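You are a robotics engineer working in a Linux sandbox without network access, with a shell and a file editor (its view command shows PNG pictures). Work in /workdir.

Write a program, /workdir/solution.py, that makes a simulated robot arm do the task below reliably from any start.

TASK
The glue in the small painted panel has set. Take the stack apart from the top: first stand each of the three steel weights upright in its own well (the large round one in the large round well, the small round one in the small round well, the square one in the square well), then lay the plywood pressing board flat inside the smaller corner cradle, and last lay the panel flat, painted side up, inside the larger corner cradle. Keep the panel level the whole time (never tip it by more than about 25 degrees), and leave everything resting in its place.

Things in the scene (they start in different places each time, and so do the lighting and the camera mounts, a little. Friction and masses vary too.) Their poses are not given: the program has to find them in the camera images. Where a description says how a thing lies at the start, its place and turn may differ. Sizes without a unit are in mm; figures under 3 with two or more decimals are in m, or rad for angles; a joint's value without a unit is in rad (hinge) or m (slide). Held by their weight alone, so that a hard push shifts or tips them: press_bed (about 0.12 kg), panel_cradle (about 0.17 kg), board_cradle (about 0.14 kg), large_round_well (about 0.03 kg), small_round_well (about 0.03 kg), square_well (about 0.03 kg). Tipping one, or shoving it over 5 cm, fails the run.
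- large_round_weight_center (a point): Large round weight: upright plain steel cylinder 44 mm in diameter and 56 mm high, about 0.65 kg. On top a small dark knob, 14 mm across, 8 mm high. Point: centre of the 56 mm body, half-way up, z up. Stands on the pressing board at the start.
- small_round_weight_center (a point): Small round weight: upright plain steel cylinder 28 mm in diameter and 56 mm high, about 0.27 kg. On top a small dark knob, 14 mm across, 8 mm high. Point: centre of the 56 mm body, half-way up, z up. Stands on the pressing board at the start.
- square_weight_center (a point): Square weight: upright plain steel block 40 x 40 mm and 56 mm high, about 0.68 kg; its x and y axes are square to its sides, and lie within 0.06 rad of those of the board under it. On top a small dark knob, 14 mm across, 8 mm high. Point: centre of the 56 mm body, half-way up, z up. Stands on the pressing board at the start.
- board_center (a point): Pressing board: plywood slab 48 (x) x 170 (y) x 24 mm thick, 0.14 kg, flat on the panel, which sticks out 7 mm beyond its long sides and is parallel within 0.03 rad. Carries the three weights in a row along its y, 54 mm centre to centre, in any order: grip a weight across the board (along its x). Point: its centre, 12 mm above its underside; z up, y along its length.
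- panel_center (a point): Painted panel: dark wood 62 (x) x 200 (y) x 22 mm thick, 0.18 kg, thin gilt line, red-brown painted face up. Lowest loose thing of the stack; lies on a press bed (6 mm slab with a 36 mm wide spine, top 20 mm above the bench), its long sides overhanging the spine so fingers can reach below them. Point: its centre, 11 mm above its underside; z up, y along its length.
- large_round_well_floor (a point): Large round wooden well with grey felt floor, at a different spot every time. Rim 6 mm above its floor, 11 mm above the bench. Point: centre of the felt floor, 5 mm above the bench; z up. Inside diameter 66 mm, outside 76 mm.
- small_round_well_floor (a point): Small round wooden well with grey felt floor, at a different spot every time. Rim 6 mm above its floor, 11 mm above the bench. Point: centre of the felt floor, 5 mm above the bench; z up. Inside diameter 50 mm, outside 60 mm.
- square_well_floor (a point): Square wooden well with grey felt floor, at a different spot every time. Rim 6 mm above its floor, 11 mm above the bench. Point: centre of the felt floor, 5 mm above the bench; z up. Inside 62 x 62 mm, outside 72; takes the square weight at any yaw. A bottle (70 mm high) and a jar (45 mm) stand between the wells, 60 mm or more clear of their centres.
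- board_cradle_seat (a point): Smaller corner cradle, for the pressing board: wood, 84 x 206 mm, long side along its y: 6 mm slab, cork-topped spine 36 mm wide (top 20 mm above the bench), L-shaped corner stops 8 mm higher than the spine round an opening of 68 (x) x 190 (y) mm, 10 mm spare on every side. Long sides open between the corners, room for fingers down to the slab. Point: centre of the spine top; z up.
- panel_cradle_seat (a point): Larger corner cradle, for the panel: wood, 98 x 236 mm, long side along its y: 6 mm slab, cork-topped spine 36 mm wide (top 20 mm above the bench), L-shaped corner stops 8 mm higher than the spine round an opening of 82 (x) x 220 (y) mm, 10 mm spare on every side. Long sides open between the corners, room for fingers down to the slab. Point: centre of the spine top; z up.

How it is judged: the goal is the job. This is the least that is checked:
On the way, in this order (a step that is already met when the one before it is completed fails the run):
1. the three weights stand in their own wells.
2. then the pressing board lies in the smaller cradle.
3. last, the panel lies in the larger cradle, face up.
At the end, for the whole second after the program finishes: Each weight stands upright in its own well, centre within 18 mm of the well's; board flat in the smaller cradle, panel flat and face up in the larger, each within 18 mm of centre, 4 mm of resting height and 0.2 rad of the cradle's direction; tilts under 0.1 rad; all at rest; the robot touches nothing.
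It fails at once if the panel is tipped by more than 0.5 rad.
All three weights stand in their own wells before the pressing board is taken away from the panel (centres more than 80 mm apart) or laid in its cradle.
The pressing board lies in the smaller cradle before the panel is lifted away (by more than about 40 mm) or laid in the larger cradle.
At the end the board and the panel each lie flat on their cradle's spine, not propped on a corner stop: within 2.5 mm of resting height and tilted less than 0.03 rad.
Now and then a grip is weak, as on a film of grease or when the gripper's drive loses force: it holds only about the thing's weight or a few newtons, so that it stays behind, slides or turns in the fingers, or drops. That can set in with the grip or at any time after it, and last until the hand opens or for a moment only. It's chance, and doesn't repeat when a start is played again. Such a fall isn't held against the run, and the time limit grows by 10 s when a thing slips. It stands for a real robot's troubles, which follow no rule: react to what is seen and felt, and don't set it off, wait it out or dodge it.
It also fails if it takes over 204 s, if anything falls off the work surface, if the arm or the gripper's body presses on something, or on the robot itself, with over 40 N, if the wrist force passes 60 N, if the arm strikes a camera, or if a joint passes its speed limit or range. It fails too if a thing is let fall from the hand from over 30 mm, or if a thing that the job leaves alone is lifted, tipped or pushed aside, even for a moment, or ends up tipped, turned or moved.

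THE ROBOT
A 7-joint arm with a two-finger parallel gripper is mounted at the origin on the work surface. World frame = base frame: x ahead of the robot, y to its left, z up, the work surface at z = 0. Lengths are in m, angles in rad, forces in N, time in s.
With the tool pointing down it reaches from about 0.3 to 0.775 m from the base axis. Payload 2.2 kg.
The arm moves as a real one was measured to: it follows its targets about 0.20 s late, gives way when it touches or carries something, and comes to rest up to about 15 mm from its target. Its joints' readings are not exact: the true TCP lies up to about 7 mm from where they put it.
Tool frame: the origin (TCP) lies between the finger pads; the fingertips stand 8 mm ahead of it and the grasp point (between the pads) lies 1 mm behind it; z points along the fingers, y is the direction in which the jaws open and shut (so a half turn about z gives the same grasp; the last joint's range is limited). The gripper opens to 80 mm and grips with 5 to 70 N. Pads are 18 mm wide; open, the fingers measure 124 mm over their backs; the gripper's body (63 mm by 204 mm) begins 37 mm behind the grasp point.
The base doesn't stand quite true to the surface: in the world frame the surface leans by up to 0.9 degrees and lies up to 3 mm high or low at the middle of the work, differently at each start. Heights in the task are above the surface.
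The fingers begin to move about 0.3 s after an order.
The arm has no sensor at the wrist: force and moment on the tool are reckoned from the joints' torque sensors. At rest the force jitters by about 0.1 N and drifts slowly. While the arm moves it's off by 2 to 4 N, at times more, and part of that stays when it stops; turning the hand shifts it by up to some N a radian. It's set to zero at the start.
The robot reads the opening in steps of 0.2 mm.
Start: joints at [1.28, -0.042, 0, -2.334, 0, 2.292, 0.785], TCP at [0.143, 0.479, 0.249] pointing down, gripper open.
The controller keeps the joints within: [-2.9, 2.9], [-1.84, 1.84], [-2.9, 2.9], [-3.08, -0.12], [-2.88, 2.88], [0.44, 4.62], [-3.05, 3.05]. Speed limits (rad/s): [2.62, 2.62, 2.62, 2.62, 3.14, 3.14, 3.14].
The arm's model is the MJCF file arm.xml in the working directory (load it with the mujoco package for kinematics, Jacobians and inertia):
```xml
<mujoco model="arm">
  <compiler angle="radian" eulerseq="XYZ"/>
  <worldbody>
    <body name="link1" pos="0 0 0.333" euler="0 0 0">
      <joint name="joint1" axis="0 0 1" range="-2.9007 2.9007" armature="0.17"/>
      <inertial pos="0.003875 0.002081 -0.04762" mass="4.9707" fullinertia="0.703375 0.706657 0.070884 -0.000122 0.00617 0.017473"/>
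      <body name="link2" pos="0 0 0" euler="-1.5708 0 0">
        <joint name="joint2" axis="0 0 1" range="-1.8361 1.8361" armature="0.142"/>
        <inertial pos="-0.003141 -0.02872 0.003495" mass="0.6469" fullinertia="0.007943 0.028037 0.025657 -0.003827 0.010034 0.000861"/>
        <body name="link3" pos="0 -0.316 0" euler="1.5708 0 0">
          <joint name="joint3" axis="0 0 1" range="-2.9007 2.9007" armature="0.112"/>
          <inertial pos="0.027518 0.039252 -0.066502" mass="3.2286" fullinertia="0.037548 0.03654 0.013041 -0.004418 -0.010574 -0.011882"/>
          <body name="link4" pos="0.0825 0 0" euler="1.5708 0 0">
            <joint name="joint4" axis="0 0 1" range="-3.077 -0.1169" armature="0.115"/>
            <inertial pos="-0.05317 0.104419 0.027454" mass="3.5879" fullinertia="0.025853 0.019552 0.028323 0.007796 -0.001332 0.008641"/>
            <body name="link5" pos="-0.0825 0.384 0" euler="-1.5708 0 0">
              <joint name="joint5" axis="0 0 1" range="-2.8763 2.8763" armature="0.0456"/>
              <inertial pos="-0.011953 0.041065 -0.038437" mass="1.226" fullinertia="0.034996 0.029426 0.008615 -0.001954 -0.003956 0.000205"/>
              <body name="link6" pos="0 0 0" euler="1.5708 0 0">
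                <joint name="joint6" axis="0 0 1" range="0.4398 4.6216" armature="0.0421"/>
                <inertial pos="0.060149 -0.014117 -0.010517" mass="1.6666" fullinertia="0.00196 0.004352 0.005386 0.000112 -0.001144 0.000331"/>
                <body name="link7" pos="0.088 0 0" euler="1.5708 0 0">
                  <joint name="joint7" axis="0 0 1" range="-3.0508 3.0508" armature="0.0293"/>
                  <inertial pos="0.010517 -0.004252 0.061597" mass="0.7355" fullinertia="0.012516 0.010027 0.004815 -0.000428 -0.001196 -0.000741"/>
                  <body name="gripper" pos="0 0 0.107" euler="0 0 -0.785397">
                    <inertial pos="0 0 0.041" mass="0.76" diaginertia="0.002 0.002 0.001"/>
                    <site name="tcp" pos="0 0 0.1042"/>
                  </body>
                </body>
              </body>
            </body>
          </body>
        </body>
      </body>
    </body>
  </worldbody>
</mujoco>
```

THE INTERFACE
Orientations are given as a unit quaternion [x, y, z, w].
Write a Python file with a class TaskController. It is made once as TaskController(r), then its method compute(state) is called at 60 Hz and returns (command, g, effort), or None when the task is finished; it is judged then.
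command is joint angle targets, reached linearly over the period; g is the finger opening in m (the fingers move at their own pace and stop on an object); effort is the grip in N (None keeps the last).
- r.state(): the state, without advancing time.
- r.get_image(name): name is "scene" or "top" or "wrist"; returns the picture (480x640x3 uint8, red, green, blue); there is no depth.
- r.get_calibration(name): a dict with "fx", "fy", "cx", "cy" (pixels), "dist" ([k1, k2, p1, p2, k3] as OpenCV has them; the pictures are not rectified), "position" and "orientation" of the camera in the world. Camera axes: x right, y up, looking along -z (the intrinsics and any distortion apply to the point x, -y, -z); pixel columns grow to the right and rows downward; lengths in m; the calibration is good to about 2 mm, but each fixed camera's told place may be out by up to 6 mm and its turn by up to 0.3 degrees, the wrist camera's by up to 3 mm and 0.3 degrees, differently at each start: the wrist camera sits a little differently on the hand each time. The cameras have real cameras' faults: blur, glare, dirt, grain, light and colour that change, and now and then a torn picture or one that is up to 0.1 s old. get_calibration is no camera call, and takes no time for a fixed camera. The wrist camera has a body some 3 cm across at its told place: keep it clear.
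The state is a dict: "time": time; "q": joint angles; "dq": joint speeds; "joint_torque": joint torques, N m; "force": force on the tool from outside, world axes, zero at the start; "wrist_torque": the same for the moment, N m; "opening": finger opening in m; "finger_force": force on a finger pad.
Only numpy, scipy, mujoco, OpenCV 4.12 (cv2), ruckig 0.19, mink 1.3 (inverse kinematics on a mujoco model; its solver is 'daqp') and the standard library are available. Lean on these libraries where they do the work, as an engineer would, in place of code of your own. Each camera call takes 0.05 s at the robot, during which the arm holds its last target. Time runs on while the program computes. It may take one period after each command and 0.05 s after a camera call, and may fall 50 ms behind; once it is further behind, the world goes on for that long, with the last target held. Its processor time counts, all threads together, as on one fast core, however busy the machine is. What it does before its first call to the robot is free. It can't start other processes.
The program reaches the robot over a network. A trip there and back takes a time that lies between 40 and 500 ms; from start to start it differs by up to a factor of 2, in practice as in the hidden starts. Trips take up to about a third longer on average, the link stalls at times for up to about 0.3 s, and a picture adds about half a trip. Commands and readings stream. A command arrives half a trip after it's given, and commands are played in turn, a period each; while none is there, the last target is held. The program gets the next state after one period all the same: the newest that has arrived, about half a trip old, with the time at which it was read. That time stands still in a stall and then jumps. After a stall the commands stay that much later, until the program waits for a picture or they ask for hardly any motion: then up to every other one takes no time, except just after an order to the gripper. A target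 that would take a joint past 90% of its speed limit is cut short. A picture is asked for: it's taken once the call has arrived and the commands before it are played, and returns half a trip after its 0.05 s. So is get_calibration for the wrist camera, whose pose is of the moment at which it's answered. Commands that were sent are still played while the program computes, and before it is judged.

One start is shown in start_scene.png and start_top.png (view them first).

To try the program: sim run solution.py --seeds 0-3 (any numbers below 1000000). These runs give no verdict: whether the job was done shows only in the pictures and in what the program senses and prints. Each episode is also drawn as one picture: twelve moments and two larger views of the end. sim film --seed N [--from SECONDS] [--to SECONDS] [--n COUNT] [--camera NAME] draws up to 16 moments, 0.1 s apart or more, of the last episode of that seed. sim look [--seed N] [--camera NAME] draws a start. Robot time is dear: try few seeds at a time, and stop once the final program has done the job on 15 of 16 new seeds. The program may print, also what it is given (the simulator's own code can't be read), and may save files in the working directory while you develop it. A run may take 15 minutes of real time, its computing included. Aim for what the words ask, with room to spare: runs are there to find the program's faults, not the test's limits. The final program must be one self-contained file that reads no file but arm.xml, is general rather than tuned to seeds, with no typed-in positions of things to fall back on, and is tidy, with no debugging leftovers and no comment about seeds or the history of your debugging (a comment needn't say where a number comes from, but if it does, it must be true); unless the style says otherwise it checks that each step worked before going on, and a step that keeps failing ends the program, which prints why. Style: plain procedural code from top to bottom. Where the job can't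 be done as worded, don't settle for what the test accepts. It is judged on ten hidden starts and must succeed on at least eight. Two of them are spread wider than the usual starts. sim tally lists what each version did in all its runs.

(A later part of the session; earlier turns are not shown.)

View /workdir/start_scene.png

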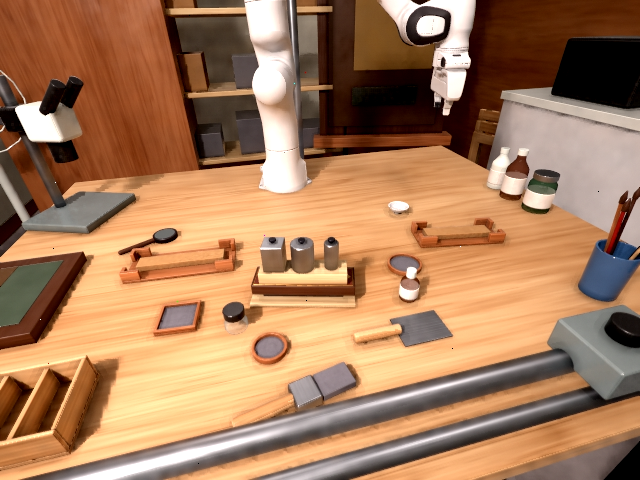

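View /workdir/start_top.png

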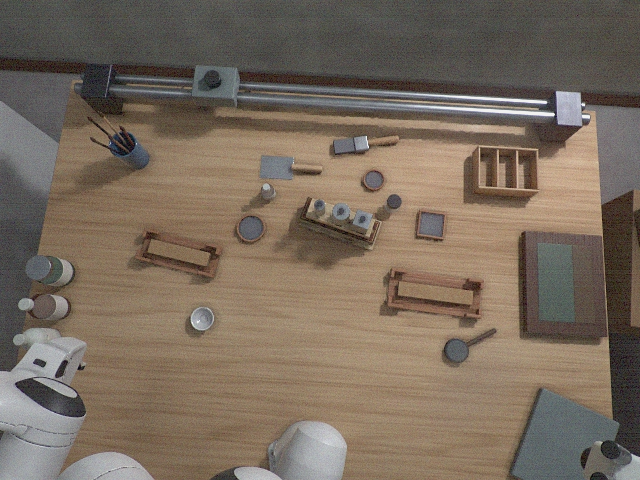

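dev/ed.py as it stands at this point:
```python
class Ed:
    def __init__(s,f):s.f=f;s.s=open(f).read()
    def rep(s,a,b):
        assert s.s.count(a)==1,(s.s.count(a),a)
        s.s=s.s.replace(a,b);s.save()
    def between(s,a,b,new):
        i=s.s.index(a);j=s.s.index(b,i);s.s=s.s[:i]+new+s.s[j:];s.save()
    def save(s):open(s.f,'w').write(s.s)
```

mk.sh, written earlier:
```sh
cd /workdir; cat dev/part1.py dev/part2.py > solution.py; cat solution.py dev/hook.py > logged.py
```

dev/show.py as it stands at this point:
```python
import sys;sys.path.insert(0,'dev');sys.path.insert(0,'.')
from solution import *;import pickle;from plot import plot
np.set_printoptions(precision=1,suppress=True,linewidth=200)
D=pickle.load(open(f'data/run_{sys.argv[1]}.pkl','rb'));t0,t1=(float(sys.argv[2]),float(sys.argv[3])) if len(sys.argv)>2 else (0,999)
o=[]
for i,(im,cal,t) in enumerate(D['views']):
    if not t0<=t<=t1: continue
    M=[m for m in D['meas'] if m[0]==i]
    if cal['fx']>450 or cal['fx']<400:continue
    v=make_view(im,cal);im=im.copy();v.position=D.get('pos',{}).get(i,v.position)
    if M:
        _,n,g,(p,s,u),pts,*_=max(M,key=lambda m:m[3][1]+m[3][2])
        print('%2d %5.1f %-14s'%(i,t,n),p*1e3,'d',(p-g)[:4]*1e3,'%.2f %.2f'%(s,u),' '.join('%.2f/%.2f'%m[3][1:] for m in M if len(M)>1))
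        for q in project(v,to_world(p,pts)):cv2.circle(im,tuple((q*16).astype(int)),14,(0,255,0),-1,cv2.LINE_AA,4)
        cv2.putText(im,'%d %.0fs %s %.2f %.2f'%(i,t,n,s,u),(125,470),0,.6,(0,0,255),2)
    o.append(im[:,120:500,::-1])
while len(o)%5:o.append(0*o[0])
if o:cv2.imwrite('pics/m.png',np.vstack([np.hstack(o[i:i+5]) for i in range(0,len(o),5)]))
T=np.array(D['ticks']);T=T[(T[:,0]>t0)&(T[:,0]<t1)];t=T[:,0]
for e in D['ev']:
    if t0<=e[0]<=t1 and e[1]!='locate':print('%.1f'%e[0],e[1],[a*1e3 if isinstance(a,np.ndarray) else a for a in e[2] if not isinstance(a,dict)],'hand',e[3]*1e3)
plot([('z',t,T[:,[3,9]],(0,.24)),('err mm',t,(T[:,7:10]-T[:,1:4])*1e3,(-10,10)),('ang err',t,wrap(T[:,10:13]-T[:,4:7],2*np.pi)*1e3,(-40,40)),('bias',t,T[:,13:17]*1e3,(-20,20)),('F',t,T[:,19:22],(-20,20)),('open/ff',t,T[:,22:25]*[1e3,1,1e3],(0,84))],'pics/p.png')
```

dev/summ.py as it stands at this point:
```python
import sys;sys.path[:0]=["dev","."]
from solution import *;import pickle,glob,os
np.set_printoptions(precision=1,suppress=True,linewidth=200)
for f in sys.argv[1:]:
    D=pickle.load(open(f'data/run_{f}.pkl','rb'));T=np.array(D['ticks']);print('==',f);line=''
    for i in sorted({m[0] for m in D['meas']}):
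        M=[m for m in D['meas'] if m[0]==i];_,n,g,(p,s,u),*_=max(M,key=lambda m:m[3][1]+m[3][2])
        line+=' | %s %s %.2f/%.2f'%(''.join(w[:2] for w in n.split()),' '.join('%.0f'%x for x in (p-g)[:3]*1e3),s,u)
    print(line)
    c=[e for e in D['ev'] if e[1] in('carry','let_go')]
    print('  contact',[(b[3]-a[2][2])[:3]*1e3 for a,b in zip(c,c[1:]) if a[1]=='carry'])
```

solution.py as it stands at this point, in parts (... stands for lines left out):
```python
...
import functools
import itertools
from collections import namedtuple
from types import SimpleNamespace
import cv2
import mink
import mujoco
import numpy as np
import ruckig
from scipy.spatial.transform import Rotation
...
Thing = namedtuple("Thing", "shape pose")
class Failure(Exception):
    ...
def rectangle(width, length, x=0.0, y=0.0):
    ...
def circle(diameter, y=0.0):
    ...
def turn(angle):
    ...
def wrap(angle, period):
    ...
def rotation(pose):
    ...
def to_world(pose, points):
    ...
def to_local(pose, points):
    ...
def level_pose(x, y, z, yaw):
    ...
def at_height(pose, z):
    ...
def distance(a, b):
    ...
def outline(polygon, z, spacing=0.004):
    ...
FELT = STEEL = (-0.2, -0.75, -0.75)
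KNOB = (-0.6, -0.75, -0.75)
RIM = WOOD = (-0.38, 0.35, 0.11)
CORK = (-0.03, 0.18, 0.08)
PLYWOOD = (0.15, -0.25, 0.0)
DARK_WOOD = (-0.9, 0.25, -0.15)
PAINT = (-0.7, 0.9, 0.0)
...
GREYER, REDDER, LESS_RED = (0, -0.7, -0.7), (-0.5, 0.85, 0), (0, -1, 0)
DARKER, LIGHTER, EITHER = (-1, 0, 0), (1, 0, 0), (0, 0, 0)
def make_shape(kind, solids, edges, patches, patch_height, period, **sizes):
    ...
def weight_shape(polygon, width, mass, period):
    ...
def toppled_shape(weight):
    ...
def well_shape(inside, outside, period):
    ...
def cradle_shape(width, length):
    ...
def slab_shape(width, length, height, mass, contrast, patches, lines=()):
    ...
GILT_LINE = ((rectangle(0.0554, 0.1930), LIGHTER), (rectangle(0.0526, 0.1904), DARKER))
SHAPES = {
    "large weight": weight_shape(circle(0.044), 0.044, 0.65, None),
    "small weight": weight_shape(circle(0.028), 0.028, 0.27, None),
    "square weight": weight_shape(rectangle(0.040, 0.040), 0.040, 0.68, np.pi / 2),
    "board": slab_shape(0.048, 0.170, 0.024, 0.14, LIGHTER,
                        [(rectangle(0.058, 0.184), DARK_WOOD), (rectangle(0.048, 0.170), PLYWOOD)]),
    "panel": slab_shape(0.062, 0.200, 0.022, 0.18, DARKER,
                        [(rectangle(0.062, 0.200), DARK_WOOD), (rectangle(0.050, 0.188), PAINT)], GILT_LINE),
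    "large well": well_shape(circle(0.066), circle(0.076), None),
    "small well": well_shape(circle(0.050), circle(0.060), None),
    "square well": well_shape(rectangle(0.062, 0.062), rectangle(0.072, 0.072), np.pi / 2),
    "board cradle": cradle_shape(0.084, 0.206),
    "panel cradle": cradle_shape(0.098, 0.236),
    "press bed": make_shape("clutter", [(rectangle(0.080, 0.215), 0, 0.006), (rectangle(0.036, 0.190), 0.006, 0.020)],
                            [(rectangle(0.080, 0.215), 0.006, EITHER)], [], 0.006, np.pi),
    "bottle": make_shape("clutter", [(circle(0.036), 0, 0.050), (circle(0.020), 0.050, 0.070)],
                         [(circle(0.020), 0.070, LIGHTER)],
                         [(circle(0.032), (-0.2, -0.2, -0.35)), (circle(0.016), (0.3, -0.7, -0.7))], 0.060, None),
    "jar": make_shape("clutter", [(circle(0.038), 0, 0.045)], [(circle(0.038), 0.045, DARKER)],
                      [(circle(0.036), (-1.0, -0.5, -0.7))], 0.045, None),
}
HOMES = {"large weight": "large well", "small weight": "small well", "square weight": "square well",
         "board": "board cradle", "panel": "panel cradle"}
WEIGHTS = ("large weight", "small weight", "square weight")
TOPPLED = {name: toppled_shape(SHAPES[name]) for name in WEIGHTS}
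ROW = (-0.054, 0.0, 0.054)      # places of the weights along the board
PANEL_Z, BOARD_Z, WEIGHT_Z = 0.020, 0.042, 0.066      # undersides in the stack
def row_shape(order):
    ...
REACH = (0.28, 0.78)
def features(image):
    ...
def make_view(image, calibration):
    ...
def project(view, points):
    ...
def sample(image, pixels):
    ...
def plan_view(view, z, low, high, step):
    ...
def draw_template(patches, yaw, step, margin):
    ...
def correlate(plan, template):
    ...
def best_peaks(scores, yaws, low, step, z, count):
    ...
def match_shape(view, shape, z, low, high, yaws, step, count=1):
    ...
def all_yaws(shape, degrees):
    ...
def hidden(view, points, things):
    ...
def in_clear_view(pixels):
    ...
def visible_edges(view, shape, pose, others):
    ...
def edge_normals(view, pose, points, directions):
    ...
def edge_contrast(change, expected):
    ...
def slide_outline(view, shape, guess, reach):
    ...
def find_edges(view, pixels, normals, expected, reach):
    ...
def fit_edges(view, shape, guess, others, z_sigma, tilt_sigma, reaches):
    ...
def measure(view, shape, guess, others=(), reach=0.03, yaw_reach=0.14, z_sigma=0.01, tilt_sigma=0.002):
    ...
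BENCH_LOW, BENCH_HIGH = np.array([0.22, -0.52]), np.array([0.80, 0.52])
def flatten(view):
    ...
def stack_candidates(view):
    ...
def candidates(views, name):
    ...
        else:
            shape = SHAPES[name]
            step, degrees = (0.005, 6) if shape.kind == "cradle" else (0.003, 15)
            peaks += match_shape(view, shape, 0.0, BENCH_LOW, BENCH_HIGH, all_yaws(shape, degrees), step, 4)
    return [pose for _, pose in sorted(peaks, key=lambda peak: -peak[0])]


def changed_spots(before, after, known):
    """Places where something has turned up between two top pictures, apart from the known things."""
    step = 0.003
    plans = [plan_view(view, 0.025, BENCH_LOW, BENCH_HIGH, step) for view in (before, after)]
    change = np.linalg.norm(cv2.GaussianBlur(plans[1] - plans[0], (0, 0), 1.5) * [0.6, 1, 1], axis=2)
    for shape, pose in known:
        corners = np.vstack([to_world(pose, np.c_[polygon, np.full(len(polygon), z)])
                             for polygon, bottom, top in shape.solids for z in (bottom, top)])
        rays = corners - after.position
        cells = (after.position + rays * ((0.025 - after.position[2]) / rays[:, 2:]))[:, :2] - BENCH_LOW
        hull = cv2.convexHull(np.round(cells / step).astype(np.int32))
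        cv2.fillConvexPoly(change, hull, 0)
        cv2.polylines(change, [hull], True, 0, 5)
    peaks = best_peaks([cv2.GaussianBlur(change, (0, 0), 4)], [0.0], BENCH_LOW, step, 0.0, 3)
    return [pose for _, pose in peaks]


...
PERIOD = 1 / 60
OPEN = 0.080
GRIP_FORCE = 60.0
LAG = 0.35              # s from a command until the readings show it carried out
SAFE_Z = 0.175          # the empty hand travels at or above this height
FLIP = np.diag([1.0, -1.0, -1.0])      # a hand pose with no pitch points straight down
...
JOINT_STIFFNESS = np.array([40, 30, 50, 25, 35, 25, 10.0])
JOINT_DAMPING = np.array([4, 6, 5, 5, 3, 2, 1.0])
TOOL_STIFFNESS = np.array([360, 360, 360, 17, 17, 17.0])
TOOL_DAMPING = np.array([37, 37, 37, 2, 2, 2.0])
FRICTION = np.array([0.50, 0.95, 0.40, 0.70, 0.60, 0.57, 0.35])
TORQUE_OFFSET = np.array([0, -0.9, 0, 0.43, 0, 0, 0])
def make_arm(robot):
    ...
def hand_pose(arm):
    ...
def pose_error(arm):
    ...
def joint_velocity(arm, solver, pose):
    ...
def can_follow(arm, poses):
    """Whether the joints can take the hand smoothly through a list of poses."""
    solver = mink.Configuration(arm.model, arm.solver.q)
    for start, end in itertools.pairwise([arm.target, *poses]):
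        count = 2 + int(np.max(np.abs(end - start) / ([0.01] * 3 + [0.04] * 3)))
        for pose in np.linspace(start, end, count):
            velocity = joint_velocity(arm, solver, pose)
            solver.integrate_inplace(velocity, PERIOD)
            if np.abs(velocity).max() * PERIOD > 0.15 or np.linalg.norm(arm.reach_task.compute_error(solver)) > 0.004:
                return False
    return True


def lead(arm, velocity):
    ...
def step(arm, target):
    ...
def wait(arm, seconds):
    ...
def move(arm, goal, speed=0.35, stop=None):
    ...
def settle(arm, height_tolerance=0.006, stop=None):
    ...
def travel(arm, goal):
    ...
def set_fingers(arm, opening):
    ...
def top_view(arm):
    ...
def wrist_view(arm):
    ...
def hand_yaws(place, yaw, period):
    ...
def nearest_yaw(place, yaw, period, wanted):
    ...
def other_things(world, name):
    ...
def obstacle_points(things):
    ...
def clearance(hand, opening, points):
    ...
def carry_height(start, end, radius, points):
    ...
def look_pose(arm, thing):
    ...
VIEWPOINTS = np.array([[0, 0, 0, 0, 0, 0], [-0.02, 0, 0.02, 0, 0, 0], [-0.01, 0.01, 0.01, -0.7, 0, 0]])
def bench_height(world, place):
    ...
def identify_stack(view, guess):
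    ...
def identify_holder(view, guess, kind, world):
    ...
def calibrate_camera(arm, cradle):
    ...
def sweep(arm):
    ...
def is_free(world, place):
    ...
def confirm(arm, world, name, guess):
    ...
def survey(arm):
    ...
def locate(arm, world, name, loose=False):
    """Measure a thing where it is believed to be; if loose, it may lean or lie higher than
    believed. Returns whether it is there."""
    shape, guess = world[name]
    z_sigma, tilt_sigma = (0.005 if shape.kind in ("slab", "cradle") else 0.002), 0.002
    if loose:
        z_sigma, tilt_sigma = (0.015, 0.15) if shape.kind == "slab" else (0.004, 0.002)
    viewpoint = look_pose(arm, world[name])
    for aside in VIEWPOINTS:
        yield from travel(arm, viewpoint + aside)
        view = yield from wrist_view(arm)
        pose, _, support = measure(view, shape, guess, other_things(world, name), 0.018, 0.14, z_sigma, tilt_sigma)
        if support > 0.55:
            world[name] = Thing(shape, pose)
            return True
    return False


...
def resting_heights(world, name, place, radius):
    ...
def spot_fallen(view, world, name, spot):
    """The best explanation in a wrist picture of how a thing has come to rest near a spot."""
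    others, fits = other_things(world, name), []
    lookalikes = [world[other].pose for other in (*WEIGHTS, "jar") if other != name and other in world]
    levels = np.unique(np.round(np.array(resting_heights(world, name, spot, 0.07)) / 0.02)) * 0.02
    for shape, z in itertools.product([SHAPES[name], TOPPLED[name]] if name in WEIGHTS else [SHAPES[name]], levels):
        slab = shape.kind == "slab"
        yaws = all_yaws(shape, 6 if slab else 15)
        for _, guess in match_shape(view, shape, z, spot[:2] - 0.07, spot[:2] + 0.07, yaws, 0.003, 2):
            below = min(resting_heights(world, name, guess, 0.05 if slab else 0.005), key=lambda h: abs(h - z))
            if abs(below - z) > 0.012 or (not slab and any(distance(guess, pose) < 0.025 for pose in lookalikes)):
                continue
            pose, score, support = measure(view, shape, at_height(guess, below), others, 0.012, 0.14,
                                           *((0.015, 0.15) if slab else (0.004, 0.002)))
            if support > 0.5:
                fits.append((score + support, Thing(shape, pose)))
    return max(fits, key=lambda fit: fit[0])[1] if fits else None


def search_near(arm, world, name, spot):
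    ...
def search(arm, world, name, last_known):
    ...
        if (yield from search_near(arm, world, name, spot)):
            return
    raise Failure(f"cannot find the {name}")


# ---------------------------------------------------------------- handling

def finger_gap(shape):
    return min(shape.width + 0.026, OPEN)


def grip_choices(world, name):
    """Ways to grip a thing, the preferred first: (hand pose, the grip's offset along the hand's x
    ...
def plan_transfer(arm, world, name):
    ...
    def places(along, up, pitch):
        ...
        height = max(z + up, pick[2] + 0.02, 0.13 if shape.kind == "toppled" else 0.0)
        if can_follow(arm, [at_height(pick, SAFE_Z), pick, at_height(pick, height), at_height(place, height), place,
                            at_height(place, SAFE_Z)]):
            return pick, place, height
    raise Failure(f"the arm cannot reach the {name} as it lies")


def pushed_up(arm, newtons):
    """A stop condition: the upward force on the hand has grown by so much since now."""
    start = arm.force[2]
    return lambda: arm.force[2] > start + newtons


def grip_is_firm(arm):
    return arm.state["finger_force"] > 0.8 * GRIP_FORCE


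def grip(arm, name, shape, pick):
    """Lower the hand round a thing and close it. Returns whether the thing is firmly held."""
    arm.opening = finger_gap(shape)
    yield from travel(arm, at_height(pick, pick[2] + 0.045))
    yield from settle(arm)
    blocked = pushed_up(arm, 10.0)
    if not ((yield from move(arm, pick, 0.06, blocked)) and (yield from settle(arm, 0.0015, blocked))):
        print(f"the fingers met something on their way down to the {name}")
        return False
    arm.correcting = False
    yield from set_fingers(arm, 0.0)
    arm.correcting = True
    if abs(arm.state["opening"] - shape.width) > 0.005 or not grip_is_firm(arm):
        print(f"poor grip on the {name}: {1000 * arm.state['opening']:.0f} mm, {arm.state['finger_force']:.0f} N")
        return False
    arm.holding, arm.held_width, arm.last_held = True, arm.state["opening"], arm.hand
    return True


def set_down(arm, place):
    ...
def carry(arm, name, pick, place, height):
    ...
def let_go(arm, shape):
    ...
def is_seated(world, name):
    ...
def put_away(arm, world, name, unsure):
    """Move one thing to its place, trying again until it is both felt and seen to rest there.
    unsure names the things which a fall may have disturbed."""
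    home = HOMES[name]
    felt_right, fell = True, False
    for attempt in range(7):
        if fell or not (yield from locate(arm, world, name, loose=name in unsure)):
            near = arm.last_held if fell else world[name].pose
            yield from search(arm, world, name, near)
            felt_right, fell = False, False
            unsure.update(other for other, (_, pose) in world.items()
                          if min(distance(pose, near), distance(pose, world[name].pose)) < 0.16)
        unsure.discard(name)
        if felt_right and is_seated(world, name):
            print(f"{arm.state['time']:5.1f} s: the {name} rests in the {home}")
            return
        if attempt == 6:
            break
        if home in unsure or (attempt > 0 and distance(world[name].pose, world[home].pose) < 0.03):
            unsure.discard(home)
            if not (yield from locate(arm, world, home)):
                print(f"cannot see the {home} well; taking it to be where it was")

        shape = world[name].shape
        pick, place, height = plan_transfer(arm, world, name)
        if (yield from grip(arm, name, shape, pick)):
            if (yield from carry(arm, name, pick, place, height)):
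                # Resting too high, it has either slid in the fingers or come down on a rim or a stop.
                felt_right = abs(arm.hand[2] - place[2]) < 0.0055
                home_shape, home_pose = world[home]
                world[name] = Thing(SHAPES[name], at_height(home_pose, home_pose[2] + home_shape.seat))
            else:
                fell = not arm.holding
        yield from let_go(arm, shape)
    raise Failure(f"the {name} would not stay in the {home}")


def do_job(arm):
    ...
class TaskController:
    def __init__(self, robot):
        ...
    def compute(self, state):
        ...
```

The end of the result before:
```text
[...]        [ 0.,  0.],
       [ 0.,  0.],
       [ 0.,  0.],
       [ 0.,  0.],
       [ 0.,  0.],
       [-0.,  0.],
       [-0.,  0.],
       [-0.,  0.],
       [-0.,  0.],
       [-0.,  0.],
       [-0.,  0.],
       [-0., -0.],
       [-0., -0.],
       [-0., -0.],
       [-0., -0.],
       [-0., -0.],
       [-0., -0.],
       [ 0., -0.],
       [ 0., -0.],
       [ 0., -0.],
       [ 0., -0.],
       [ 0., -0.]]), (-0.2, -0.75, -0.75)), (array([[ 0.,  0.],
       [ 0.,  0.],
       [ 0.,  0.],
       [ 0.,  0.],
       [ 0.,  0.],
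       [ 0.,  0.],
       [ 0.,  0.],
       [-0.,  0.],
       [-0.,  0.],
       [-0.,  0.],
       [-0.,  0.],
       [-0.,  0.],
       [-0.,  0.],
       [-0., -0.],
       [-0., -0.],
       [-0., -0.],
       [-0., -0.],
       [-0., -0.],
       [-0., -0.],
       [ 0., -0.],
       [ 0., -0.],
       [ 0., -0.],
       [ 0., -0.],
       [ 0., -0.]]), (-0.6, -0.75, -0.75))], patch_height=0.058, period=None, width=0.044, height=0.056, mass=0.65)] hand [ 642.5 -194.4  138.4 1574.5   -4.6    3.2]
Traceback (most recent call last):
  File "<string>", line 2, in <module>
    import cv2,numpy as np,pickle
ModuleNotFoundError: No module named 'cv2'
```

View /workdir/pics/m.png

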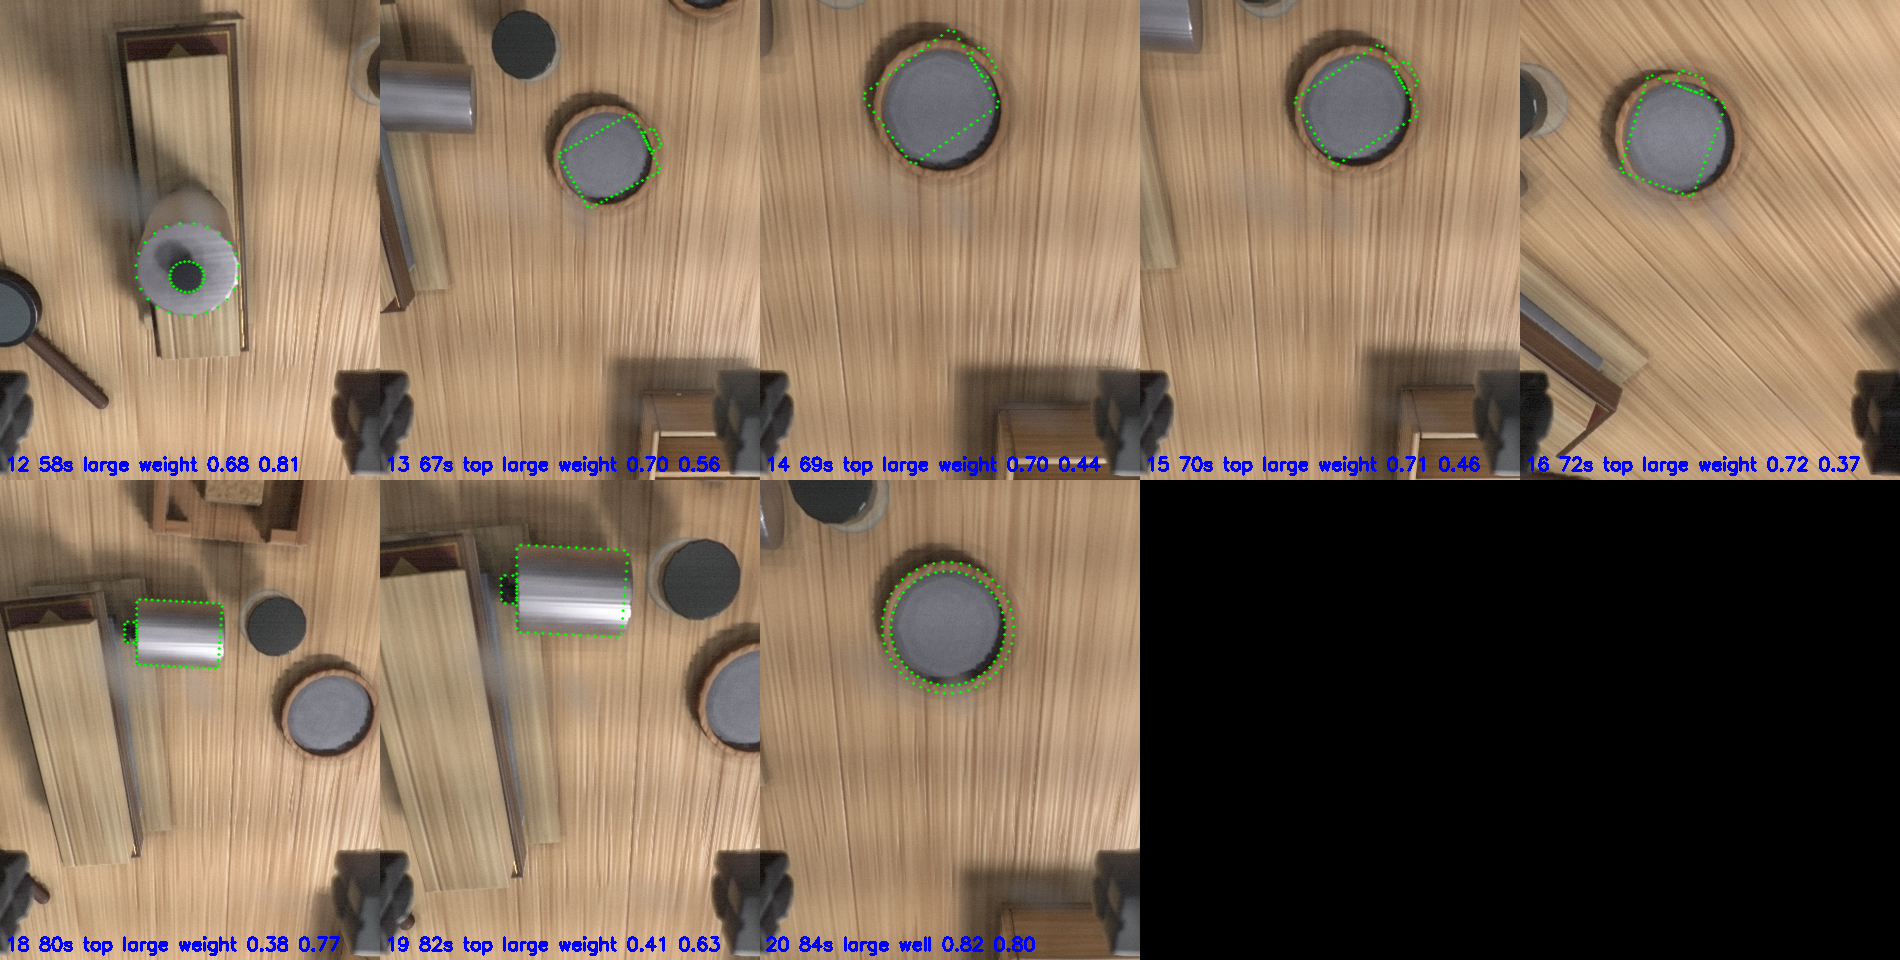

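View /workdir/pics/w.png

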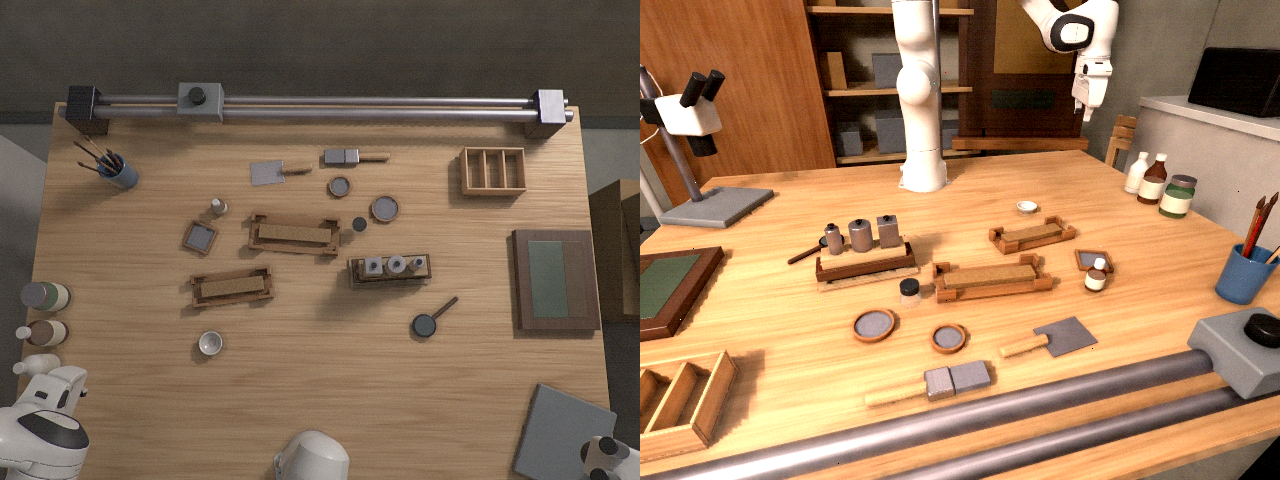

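```bash
cd /workdir; python - <<'E'
import sys;sys.path.insert(0,'dev')
from ed import Ed
e=Ed('dev/show.py');e.rep("if not isinstance(a,dict)]","if isinstance(a,(str,np.ndarray))]")
E
cat > dev/t3.py <<'E'
import sys;sys.path[:0]=['.','dev']
from solution import *;import pickle,time,solution
np.set_printoptions(precision=2,suppress=True,linewidth=200)
g=np.random.default_rng(0);res=[]
class R:state=lambda s:dict(time=0,q=np.array([1.28,-.042,0,-2.334,0,2.292,.785]))
for f in sys.argv[1:]:
    D=pickle.load(open(f'data/run_{f}.pkl','rb'));W=[e for e in D['ev'] if e[1]=='locate'][0][2][0]
    W={n:t if isinstance(t,tuple) else Thing(SHAPES[n],t) for n,t in W.items()}
    for k in range(8):
        w=dict(W);n=WEIGHTS[g.integers(3)];a,b=w[n].pose,w[HOMES[n]].pose
        while True:
            p=level_pose(*(a+(b-a)*g.uniform())[:2]+g.normal(0,.04,2),0,g.uniform(-3.14,3.14))
            if np.linalg.norm(obstacle_points(other_things(w,n))[:,:2]-p[:2],axis=1).min()>.03 and is_free(w,p):break
        w[n]=Thing(TOPPLED[n],p);arm=make_arm(R())
        for c in move(arm,level_pose(*b[:2]*.98,.175,1.57)):pass
        t=time.time()
        try:
            r=plan_transfer(arm,w,n);pts=obstacle_points(other_things(w,n));c=[clearance(h,finger_gap(w[n].shape),pts)*1e3 for h in r[:2]]
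            print(f,n,p[[0,1,3]],'pick',r[0][3:5],'place',r[1][[0,1,3,4]],np.array(c),'%.1fs'%(time.time()-t));res.append(min(c)>3)
        except Failure as x:print(f,n,p[[0,1,3]],'FAIL %.1fs'%(time.time()-t));res.append(0)
print(np.mean(res))
E
OMP_NUM_THREADS=1 python dev/t3.py d1 81943 79337 70333 74415
```

```text
Traceback (most recent call last):
  File "/workdir/dev/t3.py", line 15, in <module>
    for c in move(arm,level_pose(*b[:2]*.98,.175,1.57)):pass
             ~~~~^^^^^^^^^^^^^^^^^^^^^^^^^^^^^^^^^^^^^^
  File "/workdir/solution.py", line 584, in move
    yield from step(arm, np.array(path.at_time(min(time, path.duration))[0]))
  File "/workdir/solution.py", line 558, in step
    arm.force += 0.25 * (arm.state["force"] - arm.force)
                         ~~~~~~~~~^^^^^^^^^
KeyError: 'force'
```

```bash
cd /workdir; sed -i 's/dict(time=0,/dict(time=0,force=np.zeros(3),/; s/    for k in range(8):/    for k in range(8):\n        W.setdefault("press bed",Thing(SHAPES["press bed"],at_height(W["panel"].pose,0)))/; s/arm=make_arm(R())/arm=make_arm(R());arm.correcting=False/' dev/t3.py; OMP_NUM_THREADS=1 python dev/t3.py d1 81943 79337 70333 74415
```

```text
d1 square weight [ 0.48 -0.01  1.17] FAIL 0.3s
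d1 small weight [ 0.65 -0.11 -0.09] pick [1.48 0.79] place [ 0.7  -0.07  1.05 -0.79] [-8.9  17.58] 0.3s
d1 square weight [ 0.47 -0.06 -1.89] pick [ 2.82 -0.96] place [0.56 0.3  1.18 0.61] [-25.16  18.31] 0.1s
d1 square weight [0.49 0.08 1.47] FAIL 0.2s
d1 square weight [ 0.55  0.23 -0.36] pick [1.21 0.44] place [ 0.56  0.3   1.18 -1.13] [-24.32  -0.43] 0.1s
d1 square weight [ 0.44 -0.04  0.34] pick [1.91 0.44] place [ 0.56  0.3   1.18 -1.13] [13.39 -0.43] 0.3s
d1 square weight [0.41 0.07 1.73] FAIL 0.3s
d1 square weight [0.49 0.06 2.39] pick [ 0.82 -0.79] place [0.56 0.3  1.18 0.79] [-6.86 17.57] 0.1s
81943 large weight [ 0.45 -0.08 -1.99] pick [ 2.72 -0.79] place [0.5  0.37 1.57 0.79] [13.69 18.08] 0.2s
81943 small weight [ 0.67 -0.21 -2.11] FAIL 0.6s
81943 large weight [ 0.43 -0.1   0.05] pick [1.62 0.44] place [ 0.5   0.37  1.83 -1.13] [2.07 8.07] 0.6s
81943 square weight [ 0.45 -0.23 -1.9 ] pick [ 2.81 -0.96] place [ 0.53 -0.16  1.09  0.61] [ 0.   18.57] 0.1s
81943 square weight [ 0.5  -0.24  2.1 ] pick [ 0.53 -0.96] place [ 0.53 -0.16  1.09  0.61] [-39.81  18.57] 0.1s
81943 square weight [ 0.4  -0.17  1.77] pick [ 0.2  -0.96] place [ 0.53 -0.16  1.09  0.61] [-21.24  18.57] 0.1s
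81943 large weight [ 0.46 -0.24  0.26] pick [1.83 0.79] place [ 0.5   0.37  1.83 -0.79] [-3.46 17.67] 0.1s
81943 small weight [ 0.66 -0.19  2.02] pick [ 0.45 -0.79] place [ 0.72 -0.1   1.83  0.79] [3.87 4.08] 0.3s
79337 large weight [ 0.55  0.13 -0.15] pick [1.42 0.79] place [ 0.63 -0.06  1.83 -0.79] [-4.17 17.95] 0.1s
79337 square weight [ 0.44  0.23 -2.68] pick [ 2.04 -0.79] place [0.62 0.15 1.82 0.79] [24.24 17.7 ] 0.1s
79337 small weight [ 0.52  0.12 -2.37] pick [ 2.34 -0.79] place [ 0.55 -0.18  1.83  0.79] [ 6.66 17.57] 0.1s
79337 small weight [0.52 0.03 0.43] pick [2.   0.61] place [ 0.55 -0.18  1.83 -0.96] [ 7.03 15.15] 0.1s
79337 large weight [ 0.57 -0.01 -0.68] pick [0.89 0.61] place [ 0.63 -0.06  0.26 -0.96] [-0.51 17.63] 0.1s
79337 square weight [ 0.6   0.23 -2.6 ] pick [-1.03  0.44] place [ 0.62  0.15 -1.32 -1.13] [20.51 17.83] 0.1s
79337 large weight [ 0.54  0.25 -0.86] pick [0.71 0.79] place [ 0.63 -0.06  1.83 -0.79] [-3.46 17.95] 0.1s
79337 square weight [0.57 0.21 0.7 ] pick [2.27 0.79] place [ 0.62  0.15  1.82 -0.79] [-24.34  17.69] 0.1s
70333 large weight [ 0.55  0.21 -3.03] pick [ 1.68 -0.79] place [0.66 0.19 1.57 0.79] [-15.66  15.26] 0.2s
70333 large weight [0.54 0.19 1.56] pick [3.13 0.79] place [ 0.66  0.19 -0.79 -0.79] [-33.85  17.64] 0.6s
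70333 small weight [ 0.53  0.21 -0.68] pick [0.89 0.79] place [ 0.72  0.09  1.57 -0.79] [-8.46 17.62] 0.1s
70333 small weight [0.53 0.09 2.12] pick [ 0.55 -0.96] place [0.72 0.09 1.31 0.61] [-28.12  18.14] 0.1s
70333 square weight [0.48 0.05 2.08] pick [ 0.51 -0.96] place [ 0.69 -0.19  2.63  0.61] [-0.05 13.02] 0.1s
70333 square weight [ 0.46 -0.07 -2.07] pick [ 2.64 -0.79] place [ 0.69 -0.19 -2.08  0.79] [ 1.54 16.6 ] 0.2s
70333 large weight [0.57 0.27 1.22] pick [2.79 0.61] place [ 0.66  0.19 -1.05 -0.96] [-12.76  17.99] 0.6s
70333 small weight [0.57 0.13 1.23] pick [2.8  0.44] place [ 0.72  0.09  1.83 -1.13] [-22.26  17.67] 0.2s
74415 large weight [ 0.54 -0.24  1.98] pick [ 0.41 -0.79] place [ 0.7  -0.12  1.31  0.79] [-42.18  15.31] 0.1s
74415 large weight [ 0.58 -0.34 -1.24] pick [0.33 0.61] place [ 0.7  -0.12  1.57 -0.96] [10.8  17.92] 0.1s
74415 large weight [ 0.58 -0.17  0.41] pick [1.98 0.44] place [ 0.7  -0.12  1.57 -1.13] [-3.37 17.75] 0.1s
74415 small weight [ 0.56  0.29 -3.06] pick [ 1.65 -0.79] place [0.61 0.36 1.57 0.79] [ 1.26 17.82] 0.1s
74415 small weight [ 0.4  -0.12  2.89] pick [-1.82  0.44] place [ 0.61  0.36 -0.79 -1.13] [-17.03  17.75] 0.4s
74415 small weight [ 0.62  0.29 -1.51] pick [0.06 0.44] place [ 0.61  0.36  2.09 -1.13] [-3.6 17.7] 0.8s
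74415 square weight [ 0.54 -0.29  1.09] pick [2.66 0.44] place [ 0.62 -0.25  1.61 -1.13] [-27.21  18.02] 0.1s
74415 large weight [ 0.59 -0.18 -2.07] pick [-0.5   0.44] place [ 0.7  -0.12  1.57 -1.13] [ 1.4  17.75] 0.2s
0.175
```

```bash
cd /workdir; python - <<'E'
import sys;sys.path.insert(0,'dev')
from ed import Ed
e=Ed('dev/part2.py')
e.rep('''def changed_spots''','''def clear_spot(view):
    """The place in easy reach that is farthest from anything not coloured like the bench."""
    step = 0.005
    plan = plan_view(view, 0.01, BENCH_LOW, BENCH_HIGH, step)
    bare = np.linalg.norm(plan * [0.5, 1, 1], axis=2) < 0.22
    room = cv2.distanceTransform(bare.astype(np.uint8), cv2.DIST_L2, 5)
    rows, columns = np.indices(room.shape)
    x, y = BENCH_LOW[0] + step * columns, BENCH_LOW[1] + step * rows
    room[(np.hypot(x, y) < 0.35) | (np.hypot(x, y) > 0.60) | (np.abs(y) > 0.35) | (x < 0.30)] = 0
    return level_pose(x.flat[room.argmax()], y.flat[room.argmax()], 0.0, 0.0)


def changed_spots''')
e.rep('''            if support > 0.5:
                fits.append((score + support,''','''            if support > 0.55:
                fits.append((support + 0.3 * score,''')
e.between("def finger_gap","def pushed_up",'''# A way to grip. Once the thing is level, the grip point is `along` the hand's x from its centre and
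# `up` from its underside, the hand is pitched by `pitch`, and its yaw is the thing's plus `yaw`.
Grip = namedtuple("Grip", "hand along up pitch yaw rank", defaults=(0.0, np.pi / 2, 0))
# Hand poses for gripping and setting down, the height in between, and the thing as it is left.
Plan = namedtuple("Plan", "pick place height result")


def finger_gap(shape):
    return min(shape.width + 0.026, OPEN)


def weight_grips(world, name):
    """From above; across the row if the weight is still on the board."""
    (shape, pose), board = world[name], world["board"].pose
    in_row = distance(pose, board) < 0.08 and pose[2] > board[2] + 0.015
    yaw = board[3] if in_row and not shape.period else pose[3]
    for angle in hand_yaws(pose, yaw + np.pi / 2, np.pi if in_row else shape.period or np.pi / 12):
        yield Grip(level_pose(*pose[:2], pose[2] + 0.039, angle), 0.0, 0.039)


def slab_grips(shape, pose):
    """Square to the slab; at its middle by preference, else shallower or off to one end."""
    for rank, (along, depth) in enumerate(itertools.product((0, 0.015, -0.015, 0.03, -0.03), (0.009, 0.005))):
        for angle in hand_yaws(pose, pose[3] + np.pi / 2, np.pi):
            side = np.sign(np.sin(angle - pose[3]))
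            axes = rotation(pose) @ rotation(level_pose(0, 0, 0, side * np.pi / 2))
            point = to_world(pose, np.array([0, side * along, shape.height - depth]))
            tilt = Rotation.from_matrix(axes).as_euler("ZYX")[1:]
            yield Grip(np.r_[point, angle, tilt], along, shape.height - depth, rank=rank)


def lying_grips(shape, pose):
    """From above, to move a toppled weight as it lies; higher up if neighbours are in the way."""
    for rank, up in enumerate(max(shape.width / 2, 0.016) + np.array([0, 0.004, 0.008])):
        for yaw in (np.pi / 2, -np.pi / 2):
            for angle in hand_yaws(pose, pose[3] + yaw, 2 * np.pi):
                yield Grip(level_pose(*pose[:2], pose[2] + up, angle), 0.0, up, yaw=yaw, rank=2 * rank)


def righting_grips(shape, pose):
    """Leaning towards a toppled weight's knob, so that a quarter swing of the hand stands it up."""
    point = to_world(pose, np.array([0, 0.009, max(shape.width / 2, 0.017)]))
    for pitch in np.radians([35, 25, -45]):
        for angle in hand_yaws(pose, pose[3] + np.sign(pitch) * np.pi / 2, 2 * np.pi):
            yield Grip(np.r_[point, angle, pitch, 0], 0.0, 0.037, pitch - np.sign(pitch) * np.pi / 2)


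def best_plan(arm, world, name, grips, result, least_room=-1.0):
    """The reachable way to get a thing to `result` with room round the hand and the least turning."""
    (shape, pose), goal = world[name], result.pose
    points, gap = obstacle_points(other_things(world, name)), finger_gap(shape)
    enough = 0.010 if shape.kind == "slab" else 0.018
    # Pressing down slides the hand a little away from the base, so aim that much short.
    aim = goal[:2] * (1 - 0.0025 / np.linalg.norm(goal[:2]))

    @functools.cache
    def places(along, up, pitch, yaw):
        hands = [np.r_[aim + turn(angle) @ [along, 0], goal[2] + up, angle, pitch, 0]
                 for angle in hand_yaws(goal, goal[3] + yaw, result.shape.period or np.pi / 12)]
        return [(hand, min(clearance(hand, gap, points), enough)) for hand in hands]

    options = []
    for grip in grips:
        pick, pick_room = grip.hand, min(clearance(grip.hand, gap, points), enough)
        for place, place_room in places(grip.along, grip.up, grip.pitch, grip.yaw):
            turning = abs(pick[3] - arm.target[3]) + abs(place[3] - pick[3]) + abs(place[3] - np.pi / 2)
            if min(pick_room, place_room) > least_room:
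                options.append((0.001 * turning + 0.0005 * grip.rank - pick_room - place_room, pick, place))
    for _, pick, place in sorted(options, key=lambda option: option[0])[:30]:
        leaning = abs(place[4]) > 0.4
        radius = 0.13 if leaning else np.linalg.norm(shape.solids[0][0], axis=1).max()
        height = max(carry_height(pose, goal, radius, points) + place[2] - goal[2], pick[2] + 0.02)
        if can_follow(arm, [at_height(pick, SAFE_Z), pick, at_height(pick, height),
                            at_height(place, height), place, at_height(place, SAFE_Z)]):
            return Plan(pick, place, height, result)
    return None


def plan_transfer(arm, world, name):
    """The next move that brings a thing towards its place, or None. Standing a toppled weight up
    takes room, so it is first laid on a clear patch of the bench, pointing a suitable way."""
    (shape, pose), (home_shape, home) = world[name], world[HOMES[name]]
    seated = Thing(SHAPES[name], at_height(home, home[2] + home_shape.seat))
    if shape.kind == "weight":
        return best_plan(arm, world, name, weight_grips(world, name), seated)
    if shape.kind == "slab":
        return best_plan(arm, world, name, slab_grips(shape, pose), seated)
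    spot = clear_spot(arm.first_top_view) + arm.top_shift
    if distance(pose, spot) < 0.05:
        if plan := best_plan(arm, world, name, righting_grips(shape, pose), seated, 0.003):
            return plan
    for yaw in np.arctan2(spot[1], spot[0]) + np.radians([0, 180, 30, 150, -30, 210, -60, 240, -90]):
        laid = Thing(shape, level_pose(*spot[:2], bench_height(world, spot), yaw))
        if best_plan(arm, {**world, name: laid}, name, righting_grips(*laid), seated, 0.008):
            if plan := best_plan(arm, world, name, lying_grips(shape, pose), laid):
                return plan
    return None


''')
e.rep("def grip(arm,","def take_hold(arm,")
e.rep('''        pick, place, height = plan_transfer(arm, world, name)
        if (yield from grip(arm, name, shape, pick)):
''','''        plan = plan_transfer(arm, world, name)
        if not plan:
            raise Failure(f"the arm cannot reach the {name} as it lies")
        pick, place, height, result = plan
        if (yield from take_hold(arm, name, shape, pick)):
''')
e.rep('''                home_shape, home_pose = world[home]
                world[name] = Thing(SHAPES[name], at_height(home_pose, home_pose[2] + home_shape.seat))
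''','''                world[name] = result
''')
e.rep('''            if np.abs(velocity).max() * PERIOD > 0.15 or np.linalg.norm(arm.reach_task.compute_error(solver)) > 0.004:
                return False
''','''            wrist = to_world(pose, np.array([0, 0, 0.2]))
            if (np.abs(velocity).max() * PERIOD > 0.2 or np.linalg.norm(wrist[:2]) < 0.25
                    or np.linalg.norm(arm.reach_task.compute_error(solver)) > 0.006):
                return False
''')
e.rep("smoothly through a list of poses.","smoothly through a list of poses, clear of the base.")
e=Ed('dev/hook.py');e.rep("'grip',","'take_hold',")
e=Ed('dev/t3.py')
e.between("        try:","print(np.mean",'''        arm.first_top_view=flatten(make_view(*D['views'][0][:2]));pts=obstacle_points(other_things(w,n));line='';ok=True
        for stage in range(2):
            r=plan_transfer(arm,w,n)
            if not r:line+=' FAIL';ok=False;break
            c=[clearance(h,finger_gap(w[n].shape),pts)*1e3 for h in r[:2]];line+=f' pick {r[0][3:5]} place {r[1][[0,1,3,4]]} {np.array(c).round()}';ok&=min(c)>0
            w[n]=r.result
            if r.result.shape.kind!='toppled':break
            for c in move(arm,at_height(r.place,.175)):pass
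        print(f,n[:3],p[[0,1,3]],line,'%.1fs'%(time.time()-t));res.append(ok)
''')
E
sh dev/mk.sh; OMP_NUM_THREADS=1 python dev/t3.py d1 81943 79337 70333 74415
```

```text
d1 squ [ 0.48 -0.01  1.17]  pick [2.74 0.  ] place [ 0.35 -0.01  2.05  0.  ] [ 1. 55.] pick [2.05 0.61] place [ 0.56  0.3  -0.39 -0.96] [22. 17.] 0.7s
d1 sma [ 0.65 -0.11 -0.09]  pick [1.48 0.  ] place [ 0.35 -0.01  1.53  0.  ] [-4. 56.] pick [1.53 0.44] place [ 0.7  -0.07 -1.83 -1.13] [18. 18.] 1.1s
d1 squ [ 0.47 -0.06 -1.89]  pick [-0.32  0.  ] place [ 0.35 -0.01  2.05  0.  ] [-10.  60.] pick [2.05 0.61] place [ 0.56  0.3  -0.39 -0.96] [22. 17.] 0.4s
d1 squ [0.49 0.08 1.47]  pick [3.04 0.  ] place [ 0.35 -0.01  2.05  0.  ] [ 2. 55.] pick [2.05 0.61] place [ 0.56  0.3  -0.39 -0.96] [22. 17.] 0.4s
d1 squ [ 0.55  0.23 -0.36]  pick [1.21 0.  ] place [ 0.35 -0.01  2.05  0.  ] [ 8. 60.] pick [2.05 0.61] place [ 0.56  0.3  -0.39 -0.96] [22. 17.] 0.7s
d1 squ [ 0.44 -0.04  0.34]  pick [1.91 0.  ] place [ 0.35 -0.01  2.05  0.  ] [21. 55.] pick [2.05 0.61] place [ 0.56  0.3  -0.39 -0.96] [22. 17.] 0.4s
d1 squ [0.41 0.07 1.73]  pick [3.3 0. ] place [ 0.35 -0.01  2.05  0.  ] [-9. 55.] pick [2.05 0.61] place [ 0.56  0.3  -0.39 -0.96] [22. 17.] 0.4s
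d1 squ [0.49 0.06 2.39]  pick [0.82 0.  ] place [ 0.35 -0.01 -1.09  0.  ] [ 5. 53.] pick [2.05 0.61] place [ 0.56  0.3  -0.39 -0.96] [22. 17.] 0.5s
81943 lar [ 0.45 -0.08 -1.99]  pick [2.72 0.  ] place [ 0.33 -0.1   1.27  0.  ] [27. 59.] pick [-1.87  0.61] place [ 0.5   0.37 -0.79 -0.96] [21. 18.] 0.7s
81943 sma [ 0.67 -0.21 -2.11]  pick [2.6 0. ] place [ 0.33 -0.1   2.31  0.  ] [26. 33.] pick [ 2.31 -0.79] place [ 0.72 -0.1  -1.31  0.79] [10. 18.] 5.6s
81943 lar [ 0.43 -0.1   0.05]  pick [-1.52  0.  ] place [ 0.33 -0.1   1.27  0.  ] [23. 59.] pick [-1.87  0.61] place [ 0.5   0.37 -0.79 -0.96] [21. 18.] 0.8s
81943 squ [ 0.45 -0.23 -1.9 ]  pick [2.81 0.  ] place [ 0.33 -0.1   0.74  0.  ] [-2. 37.] pick [ 0.74 -0.79] place [ 0.53 -0.16  2.66  0.79] [11. 18.] 0.6s
81943 squ [ 0.5  -0.24  2.1 ]  pick [0.53 0.  ] place [ 0.33 -0.1   0.74  0.  ] [ 8. 37.] pick [ 0.74 -0.79] place [ 0.53 -0.16  2.66  0.79] [11. 18.] 0.5s
81943 squ [ 0.4  -0.17  1.77]  pick [0.2 0. ] place [ 0.33 -0.1   0.74  0.  ] [-4. 42.] pick [ 0.74 -0.79] place [ 0.53 -0.16  2.66  0.79] [11. 18.] 1.0s
81943 lar [ 0.46 -0.24  0.26]  pick [-1.31  0.  ] place [ 0.33 -0.1   1.27  0.  ] [-17.  59.] pick [-1.87  0.61] place [ 0.5   0.37 -0.79 -0.96] [21. 18.] 1.0s
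81943 sma [ 0.66 -0.19  2.02]  pick [0.45 0.  ] place [ 0.33 -0.1   2.31  0.  ] [ 3. 36.] pick [ 2.31 -0.79] place [ 0.72 -0.1  -1.31  0.79] [10. 18.] 5.9s
79337 lar [ 0.55  0.13 -0.15]  pick [1.42 0.  ] place [0.39 0.15 1.93 0.  ] [ 7. 67.] pick [1.93 0.44] place [ 0.63 -0.06  0.26 -1.13] [27. 16.] 0.9s
79337 squ [ 0.44  0.23 -2.68]  pick [-1.11  0.  ] place [0.39 0.15 1.93 0.  ] [10. 61.] pick [1.93 0.61] place [ 0.62  0.15  1.82 -0.96] [18. 17.] 0.4s
79337 sma [ 0.52  0.12 -2.37]  pick [2.34 0.  ] place [0.39 0.15 1.93 0.  ] [28. 57.] pick [ 1.93 -0.79] place [ 0.55 -0.18  1.83  0.79] [25. 18.] 0.3s
79337 sma [0.52 0.03 0.43]  pick [-1.14  0.  ] place [0.39 0.15 1.93 0.  ] [ 4. 57.] pick [ 1.93 -0.79] place [ 0.55 -0.18  1.83  0.79] [25. 18.] 0.4s
79337 lar [ 0.57 -0.01 -0.68]  pick [0.89 0.  ] place [0.39 0.15 1.93 0.  ] [ 9. 67.] pick [1.93 0.44] place [ 0.63 -0.06  0.26 -1.13] [27. 16.] 0.8s
79337 squ [ 0.6   0.23 -2.6 ]  pick [-1.03  0.  ] place [0.39 0.15 1.93 0.  ] [33. 61.] pick [1.93 0.61] place [ 0.62  0.15  1.82 -0.96] [18. 17.] 0.4s
79337 lar [ 0.54  0.25 -0.86]  pick [0.71 0.  ] place [0.39 0.15 1.93 0.  ] [-20.  63.] pick [1.93 0.44] place [ 0.63 -0.06  0.26 -1.13] [27. 16.] 0.4s
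79337 squ [0.57 0.21 0.7 ]  pick [2.27 0.  ] place [0.39 0.15 1.93 0.  ] [20. 61.] pick [1.93 0.61] place [ 0.62  0.15  1.82 -0.96] [18. 17.] 0.9s
70333 lar [ 0.55  0.21 -3.03]  pick [-1.46  0.  ] place [ 0.33 -0.1   1.27  0.  ] [-14.  62.] pick [1.27 0.61] place [ 0.66  0.19 -0.79 -0.96] [19. 18.] 0.8s
70333 lar [0.54 0.19 1.56]  pick [-0.01  0.  ] place [ 0.33 -0.1  -1.87  0.  ] [13. 70.] pick [1.27 0.61] place [ 0.66  0.19 -0.79 -0.96] [19. 18.] 1.0s
70333 sma [ 0.53  0.21 -0.68]  pick [0.89 0.  ] place [ 0.33 -0.1   1.27  0.  ] [-31.  56.] pick [1.27 0.44] place [ 0.72  0.09  1.83 -1.13] [35. 18.] 0.6s
70333 sma [0.53 0.09 2.12]  pick [0.55 0.  ] place [ 0.33 -0.1  -1.87  0.  ] [-10.  60.] pick [1.27 0.44] place [ 0.72  0.09  1.83 -1.13] [35. 18.] 0.9s
70333 squ [0.48 0.05 2.08]  pick [0.51 0.  ] place [ 0.33 -0.1  -1.87  0.  ] [-5. 64.] pick [1.27 0.61] place [ 0.69 -0.19  1.06 -0.96] [17.  8.] 0.5s
70333 squ [ 0.46 -0.07 -2.07]  pick [-0.5  0. ] place [ 0.33 -0.1   1.27  0.  ] [17. 60.] pick [1.27 0.61] place [ 0.69 -0.19  1.06 -0.96] [17.  8.] 0.6s
70333 lar [0.57 0.27 1.22]  pick [2.79 0.  ] place [ 0.33 -0.1   1.27  0.  ] [19. 62.] pick [1.27 0.61] place [ 0.66  0.19 -0.79 -0.96] [19. 18.] 0.5s
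70333 sma [0.57 0.13 1.23]  pick [2.8 0. ] place [ 0.33 -0.1   1.27  0.  ] [ 5. 60.] pick [1.27 0.44] place [ 0.72  0.09  1.83 -1.13] [35. 18.] 0.3s
74415 lar [ 0.54 -0.24  1.98]  pick [0.41 0.  ] place [ 0.32  0.13 -1.19  0.  ] [11. 54.] pick [1.95 0.44] place [ 0.7  -0.12  1.57 -1.13] [20. 18.] 0.5s
74415 lar [ 0.58 -0.34 -1.24]  pick [0.33 0.  ] place [0.32 0.13 1.95 0.  ] [18. 54.] pick [1.95 0.44] place [ 0.7  -0.12  1.57 -1.13] [20. 18.] 0.4s
74415 lar [ 0.58 -0.17  0.41]  pick [1.98 0.  ] place [0.32 0.13 1.95 0.  ] [10. 52.] pick [1.95 0.44] place [ 0.7  -0.12  1.57 -1.13] [20. 18.] 0.3s
74415 sma [ 0.56  0.29 -3.06]  pick [1.65 0.  ] place [ 0.32  0.13 -1.19  0.  ] [22. 48.] pick [1.95 0.44] place [ 0.61  0.36  2.09 -1.13] [19. 18.] 0.7s
74415 sma [ 0.4  -0.12  2.89]  pick [1.32 0.  ] place [ 0.32  0.13 -1.19  0.  ] [15. 50.] pick [1.95 0.44] place [ 0.61  0.36  2.09 -1.13] [19. 18.] 0.4s
74415 sma [ 0.62  0.29 -1.51]  pick [0.06 0.  ] place [0.32 0.13 1.95 0.  ] [ 2. 53.] pick [1.95 0.44] place [ 0.61  0.36  2.09 -1.13] [19. 18.] 0.3s
74415 squ [ 0.54 -0.29  1.09]  pick [-0.48  0.  ] place [ 0.32  0.13 -1.19  0.  ] [ 7. 50.] pick [1.95 0.44] place [ 0.62 -0.25  1.61 -1.13] [19. 18.] 0.3s
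74415 lar [ 0.59 -0.18 -2.07]  pick [-0.5  0. ] place [0.32 0.13 1.95 0.  ] [12. 57.] pick [1.95 0.44] place [ 0.7  -0.12  1.57 -1.13] [20. 18.] 0.3s
0.725
```

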